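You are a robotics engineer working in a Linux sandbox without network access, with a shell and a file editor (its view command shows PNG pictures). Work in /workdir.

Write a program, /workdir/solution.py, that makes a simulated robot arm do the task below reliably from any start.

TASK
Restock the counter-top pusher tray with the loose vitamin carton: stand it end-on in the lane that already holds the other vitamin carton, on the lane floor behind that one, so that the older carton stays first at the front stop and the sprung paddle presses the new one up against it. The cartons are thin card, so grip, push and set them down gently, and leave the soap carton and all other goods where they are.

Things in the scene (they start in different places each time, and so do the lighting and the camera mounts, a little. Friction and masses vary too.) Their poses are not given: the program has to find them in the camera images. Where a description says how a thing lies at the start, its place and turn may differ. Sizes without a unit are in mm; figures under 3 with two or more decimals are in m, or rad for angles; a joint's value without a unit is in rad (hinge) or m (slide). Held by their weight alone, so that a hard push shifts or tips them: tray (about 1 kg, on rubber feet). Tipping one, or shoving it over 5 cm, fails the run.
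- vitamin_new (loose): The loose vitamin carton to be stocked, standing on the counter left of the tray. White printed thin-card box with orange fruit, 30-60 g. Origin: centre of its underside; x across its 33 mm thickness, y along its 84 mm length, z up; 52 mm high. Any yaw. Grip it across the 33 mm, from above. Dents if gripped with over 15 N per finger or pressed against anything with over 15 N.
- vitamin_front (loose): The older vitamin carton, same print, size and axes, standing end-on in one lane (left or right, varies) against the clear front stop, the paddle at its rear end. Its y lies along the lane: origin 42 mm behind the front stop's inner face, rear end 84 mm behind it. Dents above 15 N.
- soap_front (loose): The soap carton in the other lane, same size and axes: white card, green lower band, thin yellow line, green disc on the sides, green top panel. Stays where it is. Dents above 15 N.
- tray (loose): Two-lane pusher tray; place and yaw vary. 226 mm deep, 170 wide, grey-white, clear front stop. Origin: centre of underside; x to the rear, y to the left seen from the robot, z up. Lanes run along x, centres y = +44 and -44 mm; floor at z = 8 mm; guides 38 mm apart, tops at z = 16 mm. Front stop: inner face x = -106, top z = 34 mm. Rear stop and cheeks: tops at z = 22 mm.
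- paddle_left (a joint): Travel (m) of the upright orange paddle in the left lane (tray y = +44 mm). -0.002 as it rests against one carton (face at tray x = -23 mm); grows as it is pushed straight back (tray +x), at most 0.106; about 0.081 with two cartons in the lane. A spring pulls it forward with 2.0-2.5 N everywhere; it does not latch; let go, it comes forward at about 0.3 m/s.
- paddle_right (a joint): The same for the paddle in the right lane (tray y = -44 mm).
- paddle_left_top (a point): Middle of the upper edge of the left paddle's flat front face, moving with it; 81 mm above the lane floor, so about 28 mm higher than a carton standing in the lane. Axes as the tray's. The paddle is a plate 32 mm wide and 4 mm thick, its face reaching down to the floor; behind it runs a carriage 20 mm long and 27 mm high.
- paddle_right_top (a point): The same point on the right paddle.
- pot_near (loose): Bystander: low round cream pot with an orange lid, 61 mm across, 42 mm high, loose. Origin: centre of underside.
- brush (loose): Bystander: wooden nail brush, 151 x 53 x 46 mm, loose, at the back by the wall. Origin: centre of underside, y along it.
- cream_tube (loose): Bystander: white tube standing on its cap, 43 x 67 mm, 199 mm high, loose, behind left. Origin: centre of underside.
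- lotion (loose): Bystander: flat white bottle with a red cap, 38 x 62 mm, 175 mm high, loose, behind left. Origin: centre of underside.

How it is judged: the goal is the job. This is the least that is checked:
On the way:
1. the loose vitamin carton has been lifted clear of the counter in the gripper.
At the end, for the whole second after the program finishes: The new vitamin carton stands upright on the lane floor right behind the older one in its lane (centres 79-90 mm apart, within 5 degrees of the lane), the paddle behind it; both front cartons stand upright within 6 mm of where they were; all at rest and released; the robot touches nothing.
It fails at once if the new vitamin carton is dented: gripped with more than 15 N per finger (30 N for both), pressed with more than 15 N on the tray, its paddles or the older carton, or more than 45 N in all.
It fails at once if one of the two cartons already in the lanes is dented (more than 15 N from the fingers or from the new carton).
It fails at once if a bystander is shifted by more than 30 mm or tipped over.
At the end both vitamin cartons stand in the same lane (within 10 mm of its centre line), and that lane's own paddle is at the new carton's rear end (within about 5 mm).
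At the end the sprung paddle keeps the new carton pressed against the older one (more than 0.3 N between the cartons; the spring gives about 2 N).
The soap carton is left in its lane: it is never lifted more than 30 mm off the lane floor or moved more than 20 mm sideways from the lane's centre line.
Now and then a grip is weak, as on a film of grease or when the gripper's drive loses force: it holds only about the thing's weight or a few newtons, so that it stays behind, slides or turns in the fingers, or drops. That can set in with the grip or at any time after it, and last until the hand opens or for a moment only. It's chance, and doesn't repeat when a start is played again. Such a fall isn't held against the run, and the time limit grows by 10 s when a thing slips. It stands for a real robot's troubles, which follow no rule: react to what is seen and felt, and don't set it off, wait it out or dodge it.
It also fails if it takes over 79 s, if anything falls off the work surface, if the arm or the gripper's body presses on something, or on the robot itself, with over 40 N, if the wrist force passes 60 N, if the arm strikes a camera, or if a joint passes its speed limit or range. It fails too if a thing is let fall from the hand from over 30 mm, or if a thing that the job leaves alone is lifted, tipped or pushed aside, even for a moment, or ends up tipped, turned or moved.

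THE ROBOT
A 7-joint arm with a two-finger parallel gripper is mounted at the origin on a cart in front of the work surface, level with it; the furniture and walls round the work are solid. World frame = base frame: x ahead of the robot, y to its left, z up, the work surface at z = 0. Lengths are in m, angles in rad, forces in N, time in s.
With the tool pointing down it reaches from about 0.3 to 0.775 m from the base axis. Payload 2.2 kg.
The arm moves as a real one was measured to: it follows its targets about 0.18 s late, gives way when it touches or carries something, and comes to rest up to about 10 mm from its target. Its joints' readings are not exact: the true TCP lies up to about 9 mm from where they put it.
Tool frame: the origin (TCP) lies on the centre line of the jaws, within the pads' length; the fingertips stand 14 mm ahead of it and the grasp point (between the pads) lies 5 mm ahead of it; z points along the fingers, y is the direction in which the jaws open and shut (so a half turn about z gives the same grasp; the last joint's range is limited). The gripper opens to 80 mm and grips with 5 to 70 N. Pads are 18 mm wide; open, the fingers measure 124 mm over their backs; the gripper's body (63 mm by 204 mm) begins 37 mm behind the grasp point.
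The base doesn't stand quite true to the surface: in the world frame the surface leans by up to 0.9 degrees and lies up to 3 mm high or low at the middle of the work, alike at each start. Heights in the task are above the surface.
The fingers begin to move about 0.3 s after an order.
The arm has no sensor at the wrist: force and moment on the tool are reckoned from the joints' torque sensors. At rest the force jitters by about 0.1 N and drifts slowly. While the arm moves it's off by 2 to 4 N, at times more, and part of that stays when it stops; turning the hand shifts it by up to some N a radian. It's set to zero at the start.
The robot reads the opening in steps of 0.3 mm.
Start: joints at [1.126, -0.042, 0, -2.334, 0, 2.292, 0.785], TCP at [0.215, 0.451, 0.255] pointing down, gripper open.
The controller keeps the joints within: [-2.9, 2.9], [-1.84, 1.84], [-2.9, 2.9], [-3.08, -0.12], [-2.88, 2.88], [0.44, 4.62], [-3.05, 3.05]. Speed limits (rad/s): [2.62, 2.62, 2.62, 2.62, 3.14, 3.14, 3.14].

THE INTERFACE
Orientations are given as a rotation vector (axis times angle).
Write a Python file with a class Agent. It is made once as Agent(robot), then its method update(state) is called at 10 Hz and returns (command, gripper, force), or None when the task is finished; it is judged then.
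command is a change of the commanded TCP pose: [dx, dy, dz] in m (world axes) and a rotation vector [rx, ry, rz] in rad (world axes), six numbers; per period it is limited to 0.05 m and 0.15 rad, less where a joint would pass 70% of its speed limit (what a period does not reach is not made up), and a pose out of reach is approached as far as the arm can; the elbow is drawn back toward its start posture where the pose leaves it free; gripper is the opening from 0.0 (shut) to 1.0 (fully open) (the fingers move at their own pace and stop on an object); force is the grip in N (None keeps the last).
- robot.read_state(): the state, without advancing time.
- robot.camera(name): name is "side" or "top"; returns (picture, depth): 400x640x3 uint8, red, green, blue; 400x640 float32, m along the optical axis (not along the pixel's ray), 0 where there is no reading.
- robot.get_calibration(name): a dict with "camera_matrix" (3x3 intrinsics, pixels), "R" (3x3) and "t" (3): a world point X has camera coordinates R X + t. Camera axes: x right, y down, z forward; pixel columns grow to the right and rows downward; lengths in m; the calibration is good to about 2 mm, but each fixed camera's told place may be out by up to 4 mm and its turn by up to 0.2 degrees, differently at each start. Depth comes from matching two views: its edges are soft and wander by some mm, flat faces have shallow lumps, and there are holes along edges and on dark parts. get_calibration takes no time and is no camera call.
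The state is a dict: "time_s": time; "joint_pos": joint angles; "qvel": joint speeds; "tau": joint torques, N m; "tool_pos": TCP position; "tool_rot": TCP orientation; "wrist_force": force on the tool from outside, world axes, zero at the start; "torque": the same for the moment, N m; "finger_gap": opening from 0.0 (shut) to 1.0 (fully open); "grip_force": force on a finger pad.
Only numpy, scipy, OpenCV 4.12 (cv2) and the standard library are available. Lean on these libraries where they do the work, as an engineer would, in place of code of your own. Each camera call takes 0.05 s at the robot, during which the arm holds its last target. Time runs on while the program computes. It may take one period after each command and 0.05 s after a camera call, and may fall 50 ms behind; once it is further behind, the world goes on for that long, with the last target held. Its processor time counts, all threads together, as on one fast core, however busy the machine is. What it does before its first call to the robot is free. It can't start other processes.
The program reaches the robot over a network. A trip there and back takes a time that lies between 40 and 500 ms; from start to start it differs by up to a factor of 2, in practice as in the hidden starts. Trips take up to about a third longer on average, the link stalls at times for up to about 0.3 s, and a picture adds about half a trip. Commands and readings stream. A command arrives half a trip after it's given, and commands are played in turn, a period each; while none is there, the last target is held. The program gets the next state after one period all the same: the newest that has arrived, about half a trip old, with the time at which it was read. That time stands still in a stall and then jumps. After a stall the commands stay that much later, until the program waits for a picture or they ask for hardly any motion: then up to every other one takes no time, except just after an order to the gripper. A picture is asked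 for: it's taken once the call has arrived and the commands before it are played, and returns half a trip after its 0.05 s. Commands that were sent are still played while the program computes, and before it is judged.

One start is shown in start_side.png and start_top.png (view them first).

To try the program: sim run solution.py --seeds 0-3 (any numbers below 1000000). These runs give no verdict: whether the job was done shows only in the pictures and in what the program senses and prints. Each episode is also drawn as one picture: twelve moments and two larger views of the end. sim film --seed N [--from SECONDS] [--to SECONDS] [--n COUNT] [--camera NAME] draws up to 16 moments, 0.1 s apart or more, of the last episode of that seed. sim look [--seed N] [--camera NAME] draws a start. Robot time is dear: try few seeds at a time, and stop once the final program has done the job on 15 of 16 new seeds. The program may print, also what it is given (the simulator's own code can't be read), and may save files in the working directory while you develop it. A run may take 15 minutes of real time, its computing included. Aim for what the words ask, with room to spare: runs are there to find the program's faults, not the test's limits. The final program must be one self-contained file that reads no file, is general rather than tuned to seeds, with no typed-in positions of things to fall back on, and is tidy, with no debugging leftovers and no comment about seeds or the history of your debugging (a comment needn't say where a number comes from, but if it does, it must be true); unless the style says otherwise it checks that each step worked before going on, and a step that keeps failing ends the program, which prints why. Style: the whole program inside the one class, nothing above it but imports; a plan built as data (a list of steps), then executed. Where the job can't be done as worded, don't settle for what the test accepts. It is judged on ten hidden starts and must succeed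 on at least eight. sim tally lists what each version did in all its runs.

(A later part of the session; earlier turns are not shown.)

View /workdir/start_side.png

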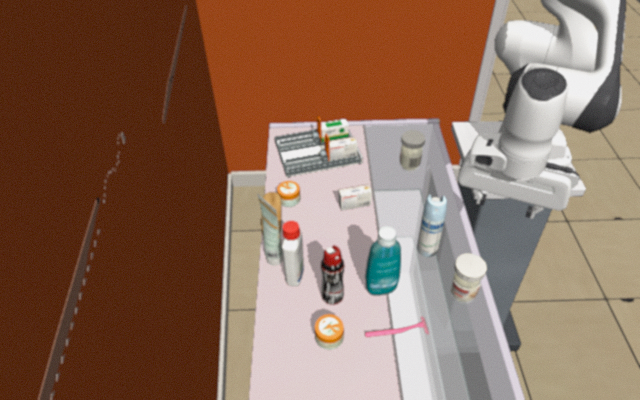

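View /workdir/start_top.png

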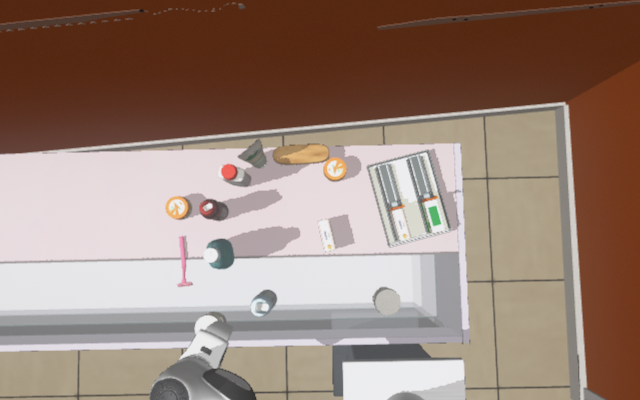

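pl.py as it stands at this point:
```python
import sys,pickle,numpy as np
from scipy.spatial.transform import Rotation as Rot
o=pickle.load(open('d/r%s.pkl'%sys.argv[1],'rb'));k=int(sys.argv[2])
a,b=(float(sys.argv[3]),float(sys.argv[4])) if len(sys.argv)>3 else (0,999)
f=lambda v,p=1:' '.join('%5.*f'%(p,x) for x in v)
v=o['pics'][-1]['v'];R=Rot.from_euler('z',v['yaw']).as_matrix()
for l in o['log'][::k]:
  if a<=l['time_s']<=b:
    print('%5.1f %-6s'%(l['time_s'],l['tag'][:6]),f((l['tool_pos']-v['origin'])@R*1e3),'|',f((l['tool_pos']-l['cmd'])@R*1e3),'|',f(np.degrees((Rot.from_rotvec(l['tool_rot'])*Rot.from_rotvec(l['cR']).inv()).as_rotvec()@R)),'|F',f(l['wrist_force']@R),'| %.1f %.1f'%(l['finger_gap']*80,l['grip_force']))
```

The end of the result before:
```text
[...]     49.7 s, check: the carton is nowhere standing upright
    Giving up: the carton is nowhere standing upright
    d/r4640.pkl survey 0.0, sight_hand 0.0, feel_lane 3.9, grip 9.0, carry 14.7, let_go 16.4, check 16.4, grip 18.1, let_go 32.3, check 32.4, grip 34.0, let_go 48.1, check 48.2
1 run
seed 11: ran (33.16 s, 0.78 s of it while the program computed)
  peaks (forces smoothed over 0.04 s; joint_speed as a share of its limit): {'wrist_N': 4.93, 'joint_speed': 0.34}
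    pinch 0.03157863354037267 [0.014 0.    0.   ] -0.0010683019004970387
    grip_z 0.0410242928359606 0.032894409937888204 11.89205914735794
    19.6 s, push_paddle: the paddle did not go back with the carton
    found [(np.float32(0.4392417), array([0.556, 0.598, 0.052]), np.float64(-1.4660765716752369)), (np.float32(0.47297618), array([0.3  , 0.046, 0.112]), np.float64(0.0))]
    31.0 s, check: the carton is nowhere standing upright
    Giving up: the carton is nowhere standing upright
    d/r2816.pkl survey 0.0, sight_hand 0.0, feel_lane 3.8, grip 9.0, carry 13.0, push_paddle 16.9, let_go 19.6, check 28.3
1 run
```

View /workdir/pics/film_41_10.png

```bash
cd /workdir; ls -t pics | head -4; python3 pl.py 4640 2 14 20; python3 pl.py 2816 3 16 31; python3 - <<'E'
import pickle,cv2,numpy as np
T=[]
for f in('4640','2816'):
    o=pickle.load(open('d/r%s.pkl'%f,'rb'));T.append(np.hstack([(p.get('top') or p.get('side'))[0][...,::-1] for p in o['pics'][3:5]]))
cv2.imwrite('a.png',np.vstack(T))
E
```

View /workdir/a.png

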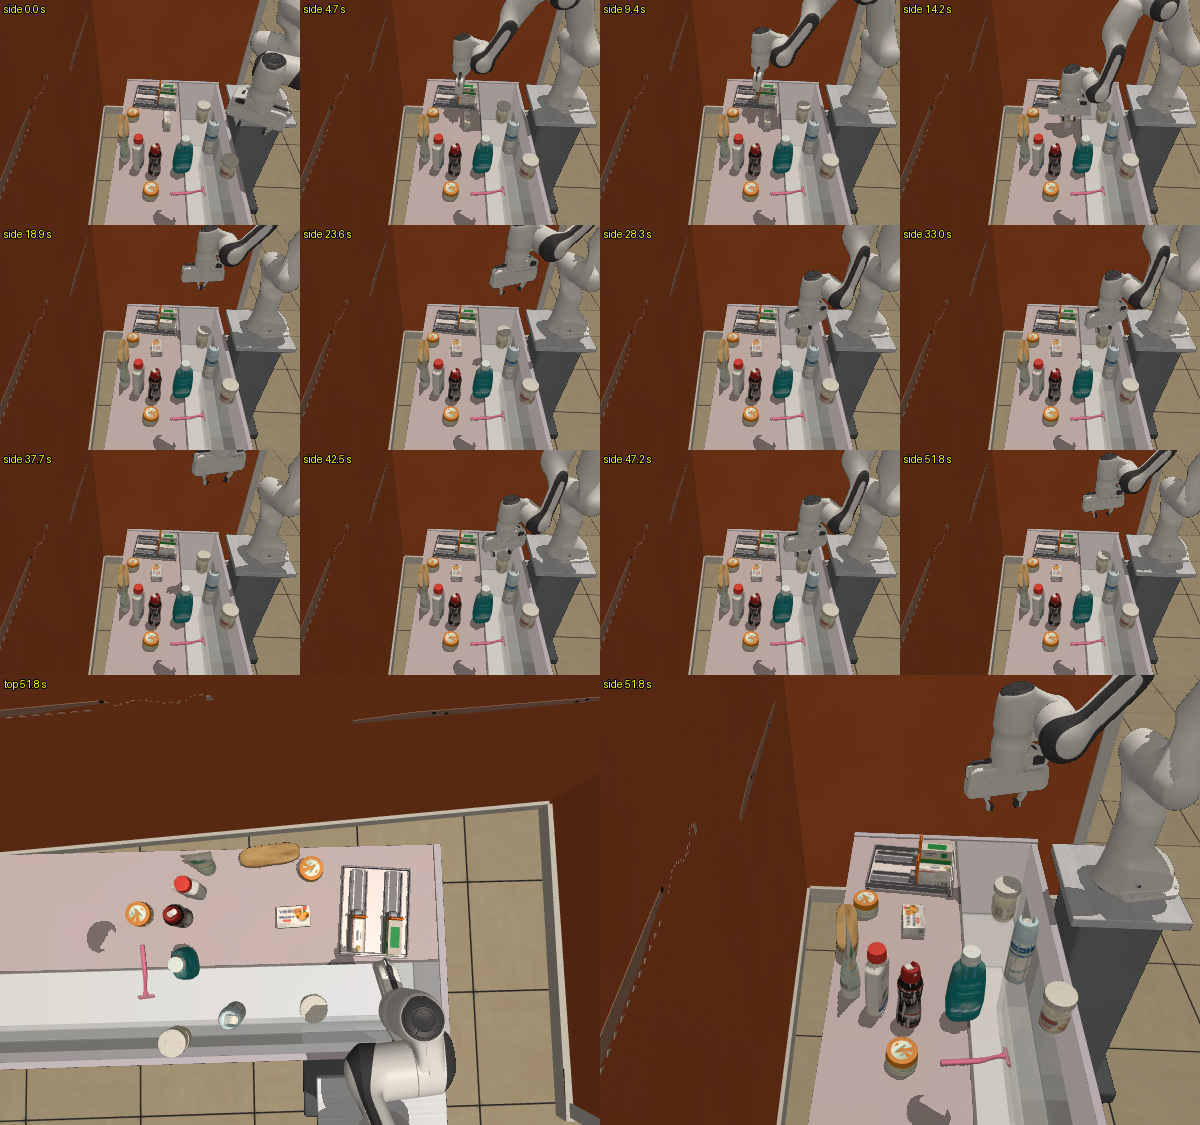

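```text
film_42_11.png
film_41_10.png
film_40_4.png
part_0_4.png
 14.2 close  -76.9 185.1  41.3 |  -1.6  -1.0   0.3 |   0.3  -0.0  -0.3 |F   1.9   0.1   0.9 | 48.7 0.1
 14.4 close  -76.9 185.1  41.3 |  -1.5  -1.0   0.3 |   0.4   0.0  -0.3 |F   1.5   0.6   0.6 | 38.5 0.0
 14.6 close  -76.9 185.2  41.3 |  -1.5  -0.9   0.3 |   0.4   0.0  -0.4 |F   1.5   0.5   0.7 | 32.9 11.9
 14.8 carry  -76.9 185.2  41.3 |  -1.5  -0.9  -2.8 |   0.4   0.0  -0.4 |F   1.4   0.5   0.6 | 32.9 11.9
 15.0 carry  -76.8 185.2  41.3 |  -1.5  -0.9 -18.6 |   0.5   0.0  -0.5 |F   1.3   0.8   0.3 | 32.9 11.9
 15.2 carry  -76.1 185.8  42.8 |  -0.8  -0.3 -36.1 |   0.6  -0.1  -0.5 |F   1.8   0.4  -1.6 | 32.9 11.9
 15.4 carry  -73.1 187.7  55.0 |   2.3   1.6 -42.9 |   0.8  -0.4  -0.4 |F   1.2   0.1  -1.4 | 32.9 11.9
 15.6 carry  -70.5 189.7  76.0 |   4.8   3.6 -40.9 |   0.9  -0.5  -0.3 |F   1.5  -1.5  -1.2 | 32.9 11.9
 15.8 carry  -69.4 191.0  97.9 |   6.0   4.9 -38.0 |   0.9  -0.4  -0.2 |F   3.4  -1.2  -0.4 | 35.9 0.0
 16.0 carry  -70.1 191.1 117.2 |   5.3   5.0 -28.1 |   0.8  -0.2  -0.1 |F   1.5  -0.8  -0.7 | 35.9 0.0
 16.2 carry  -71.5 190.7 135.4 |   4.6  21.0  -9.9 |   0.6  -0.1  -0.0 |F   0.7  -0.5  -1.7 | 35.9 0.0
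 16.4 carry  -73.3 188.1 145.3 |   4.1  48.2   0.0 |   0.5  -0.0  -2.1 |F   2.9   0.9  -0.7 | 22.0 0.0
 16.6 check  -75.1 171.2 144.6 |  -1.8 -17.0  -0.7 |  -0.0   0.3  -7.1 |F   0.8   0.6   0.1 | 2.6 0.0
 16.8 check  -74.1 155.6 145.1 |  -0.8 -32.5  -9.4 |  -0.5   0.4  -4.4 |F   2.2  -1.5   0.3 | 0.3 0.0
 17.0 check  -78.3 182.2 150.5 |  -0.0   1.7 -41.9 |   0.1  -0.3  -1.1 |F   1.6  -0.1   0.6 | 0.3 0.0
 17.2 check  -80.0 185.4 155.6 |  23.0  43.2 -53.3 |  -0.0  -0.1  -0.7 |F   0.6   0.1  -1.5 | 0.3 0.0
 17.4 check  -81.4 177.6 186.3 |  51.2  81.4 -31.5 |  -0.2   0.0  -0.5 |F   2.3   1.9  -0.2 | 0.3 0.0
 17.6 check  -94.9 143.2 210.1 |  67.4  92.9 -16.6 |  -0.3   0.1  -0.6 |F   2.0   0.7   0.4 | 0.3 0.0
 17.8 check  -122.2  93.1 218.5 |  69.6  88.8 -17.1 |  -0.6   0.5  -0.7 |F   2.4   0.6  -1.6 | 0.3 0.0
 18.0 check  -152.7  45.2 226.5 |  54.0  63.9 -13.5 |  -0.8   0.8  -0.7 |F   1.6   0.6   0.5 | 0.3 0.0
 19.1 grip   -207.6 -21.5 242.1 |  -0.6  -5.1  -6.3 |  -0.2   0.3  -0.7 |F   1.0  -0.5  -0.6 | 0.3 0.0
 19.3 grip   -207.6 -21.4 242.3 |   0.9 -16.6 -47.6 |  -0.2   0.3  -2.9 |F   1.2  -0.2  -0.4 | 0.3 0.0
 19.5 grip   -210.5 -17.6 256.0 |  -0.1 -26.6 -83.9 |  -0.6   0.4  -4.3 |F   2.0  -1.3  -2.0 | 3.3 0.0
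 19.7 grip   -211.0  -7.7 302.7 |   1.3 -30.6 -87.2 |  -1.4  -0.1  -4.5 |F   2.0  -0.0  -0.2 | 21.7 0.0
 19.9 grip   -214.1   5.6 356.9 |   0.1 -31.1 -82.9 |  -1.5  -0.8  -4.6 |F   2.7  -0.1  -0.3 | 41.8 0.0
 16.1 carry  -71.4  42.1 141.3 |  -0.4  -0.8  14.6 |  -0.1  -0.2  -0.1 |F  -0.3   0.2   1.2 | 32.9 11.9
 16.4 carry  -70.9  42.6 129.4 |   0.1  -0.4  13.7 |  -0.0  -0.3   0.1 |F  -1.0   1.0  -0.1 | 32.9 11.9
 16.8 carry  -71.2  42.5 117.9 |  -0.2  -0.4   5.9 |  -0.1  -0.2   0.2 |F  -1.6   0.2   0.3 | 32.9 11.9
 17.1 push_p -71.7  42.4 111.9 |  -5.5  -0.6  -0.1 |  -0.1  -0.1   0.2 |F  -1.5   0.9   0.6 | 32.9 11.9
 17.4 push_p -70.9  41.7 112.1 | -19.2  -1.2   0.1 |  -0.1  -0.2   0.2 |F  -2.5   0.3  -0.7 | 32.9 11.9
 17.6 push_p -59.3  41.4 113.6 | -21.9  -1.6   1.6 |   0.1  -0.8   0.1 |F   0.5   1.4  -0.5 | 32.9 11.9
 17.9 push_p -45.7  41.6 112.3 | -22.8  -1.3   0.3 |   0.1  -0.8   0.2 |F  -4.0   0.5   0.9 | 32.9 2.6
 18.2 push_p -34.4  41.9 112.1 | -26.0  -1.0   0.1 |  -0.1  -0.2   0.2 |F  -3.0  -0.4   0.4 | 32.9 2.4
 18.6 push_p -17.8  42.6 113.4 | -23.8  -0.4   1.3 |  -0.1  -0.4   0.1 |F  -1.4   0.8   0.1 | 32.9 0.0
 18.8 push_p  -1.2  42.6 113.5 | -21.6  -0.3   1.5 |  -0.1  -0.5   0.0 |F  -2.8   0.8   1.8 | 32.9 0.0
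 19.1 push_p  13.5  42.7 113.2 | -16.5  -0.2   1.2 |  -0.2  -0.4   0.0 |F  -1.5   0.6  -0.2 | 32.9 0.0
 19.4 push_p  25.0  42.6 112.6 |  -5.0  -0.3   0.6 |  -0.2  -0.2   0.0 |F  -1.9   1.5   0.5 | 32.9 0.0
 20.0 let_go  27.3  42.9 111.9 |   3.2   0.2  -4.2 |  -0.3  -0.1   0.1 |F  -1.0  -0.4   0.8 | 32.9 0.0
 20.3 let_go  26.2  44.5 112.4 |  20.7   1.8  -5.6 |  -0.2   0.1   0.2 |F  -1.2   0.4  -0.9 | 32.9 0.0
 20.6 let_go  13.4  45.0 116.6 |  28.7   2.2  -1.4 |  -0.2   0.6   0.6 |F  -0.7   0.0   0.3 | 32.9 0.0
 20.9 let_go  -7.9  43.1 117.3 |  28.3   0.3  -0.8 |  -0.2   1.2   1.0 |F  -2.1   0.5   0.5 | 32.9 0.0
 21.2 let_go -28.2  41.3 117.0 |  28.9  -1.6  -1.0 |  -0.0   1.0   1.4 |F   0.1   1.6   2.6 | 32.9 0.1
 21.5 let_go -48.4  41.1 116.9 |  22.6  -1.8  -1.1 |   0.1   0.7   1.6 |F  -0.5   0.3   1.7 | 32.9 0.1
 21.8 let_go -65.7  41.7 118.2 |   5.3  -1.2 -31.8 |   0.2   0.3   1.1 |F  -1.9   0.4   0.7 | 32.9 0.2
 22.1 let_go -66.0  43.0 138.8 |   3.4 -26.6 -27.3 |   0.4  -0.6  10.7 |F   0.3   0.2  -0.3 | 32.9 0.0
 22.4 let_go -69.4  62.1 168.3 |  -2.6 -52.1   2.2 |   0.6  -1.3  12.1 |F   0.5   0.0   0.1 | 32.9 0.0
 22.7 let_go -72.2 105.8 173.8 |  -7.5 -44.1   7.8 |   0.8  -1.1   1.5 |F  -1.1   0.4   2.5 | 32.9 0.0
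 23.0 let_go -70.8 145.3 171.2 |  -6.1  -4.6  24.6 |   0.9  -0.6  -0.5 |F  -2.4   0.3   1.5 | 32.9 0.0
 23.3 let_go -70.9 148.8 151.6 |  -6.3  -1.1  34.1 |   0.2   0.6  -0.9 |F  -1.8   2.2   0.9 | 32.9 0.0
 23.6 let_go -70.8 149.1 122.0 |  -6.2  -0.8  33.6 |   0.0   1.1  -1.0 |F  -1.1   2.8   1.1 | 32.9 0.0
 23.9 let_go -69.2 149.9  92.5 |  -4.5  -0.1  23.5 |   0.1   1.0  -1.0 |F  -1.5   1.4   0.3 | 32.9 0.0
 24.2 let_go -67.3 150.2  69.6 |  -2.6   0.2   0.6 |   0.2   0.8  -1.1 |F  -0.5   2.3   0.9 | 32.9 0.0
 24.5 let_go -64.9 151.3  67.8 |  -0.2   1.4   2.1 |   0.2   0.5  -0.9 |F  -2.2   1.0   1.3 | 32.9 0.0
 24.8 let_go -64.3 151.6  66.9 |   0.4   1.7   4.5 |   0.1   0.2  -0.6 |F  -2.1  -0.4   0.4 | 32.9 0.0
 25.1 let_go -64.4 151.3  63.3 |   0.3   1.4   4.1 |   0.1   0.1  -0.5 |F  -0.6  -0.4   0.1 | 32.9 0.0
 25.4 let_go -64.6 150.9  60.0 |   0.1   1.0   4.1 |  -0.0   0.0  -0.4 |F  -0.4  -1.3   0.2 | 32.9 0.0
 25.7 let_go -64.8 150.5  56.8 |  -0.2   0.6   4.2 |  -0.0  -0.0  -0.4 |F  -1.1   0.1   3.3 | 32.9 0.0
 26.0 let_go -65.2 150.2  53.5 |  -0.5   0.3   4.3 |  -0.0  -0.0  -0.4 |F  -0.6  -0.5   2.6 | 32.9 0.0
 26.3 let_go -65.6 150.0  50.4 |  -1.0   0.1   4.4 |  -0.1  -0.0  -0.4 |F  -2.2  -1.1   2.0 | 32.9 0.0
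 26.6 let_go -65.8 150.0  47.1 |  -1.2   0.0   4.5 |  -0.1  -0.0  -0.4 |F  -1.6   0.1   1.0 | 32.9 0.0
 26.9 let_go -65.8 150.1  43.9 |  -1.2   0.2   4.6 |  -0.1  -0.0  -0.4 |F  -1.1   0.3   0.6 | 32.9 0.0
 27.2 let_go -65.8 150.3  40.7 |  -1.1   0.4   4.7 |  -0.1  -0.0  -0.4 |F  -0.4   0.6   1.3 | 32.9 0.0
 27.5 let_go -65.7 150.4  37.3 |  -1.1   0.5   4.6 |  -0.1  -0.0  -0.4 |F  -0.4   0.7   0.4 | 32.9 0.0
 27.8 let_go -65.7 150.5  34.2 |  -1.0   0.5  -0.2 |  -0.0  -0.0  -0.4 |F  -0.8  -0.4   0.1 | 32.9 0.0
 28.1 let_go -65.2 150.8  33.7 |  -0.5   0.9  -0.6 |  -0.0  -0.1  -0.3 |F  -0.8   0.6   1.6 | 33.9 0.0
 28.4 check  -65.1 150.8  33.8 |  -0.4   0.9  -3.7 |  -0.0  -0.1  -0.3 |F  -1.2   0.5   1.4 | 48.4 0.0
 28.7 check  -64.7 151.1  34.6 |   0.0   1.2 -28.1 |   0.0  -0.2  -0.3 |F  -1.2   0.5   1.1 | 55.9 0.0
 29.0 check  -59.6 154.0  53.2 |   5.1   4.1 -37.8 |   0.4  -0.9  -0.2 |F  -0.4   0.5  -0.1 | 55.9 0.0
 29.3 check  -57.6 154.9  84.3 |   7.1   5.0 -25.7 |   0.3  -0.9  -0.0 |F  -1.8   0.6   2.5 | 55.9 0.0
 29.6 check  -59.8 153.3 108.4 |   4.9   3.3 -46.6 |   0.1  -0.6   0.1 |F  -1.8   0.3   0.4 | 55.9 0.0
 29.9 check  -61.5 151.6 139.8 |  18.4  22.4 -64.2 |  -0.2  -0.2   0.1 |F  -1.7   0.9   0.3 | 55.9 0.0
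 30.2 check  -69.1 137.4 200.2 |  56.6  70.4 -15.8 |  -0.4  -0.4   0.2 |F  -0.9   1.7   2.3 | 55.9 0.0
 30.5 check  -107.9  78.5 213.9 |  63.6  73.5 -14.1 |  -1.1   0.8  -0.1 |F  -0.1   3.0   1.4 | 55.9 0.0
 30.8 check  -153.0  14.6 225.6 |  59.2  64.9 -13.1 |  -1.0   1.0  -0.2 |F  -0.1   1.2   0.9 | 55.9 0.0
```

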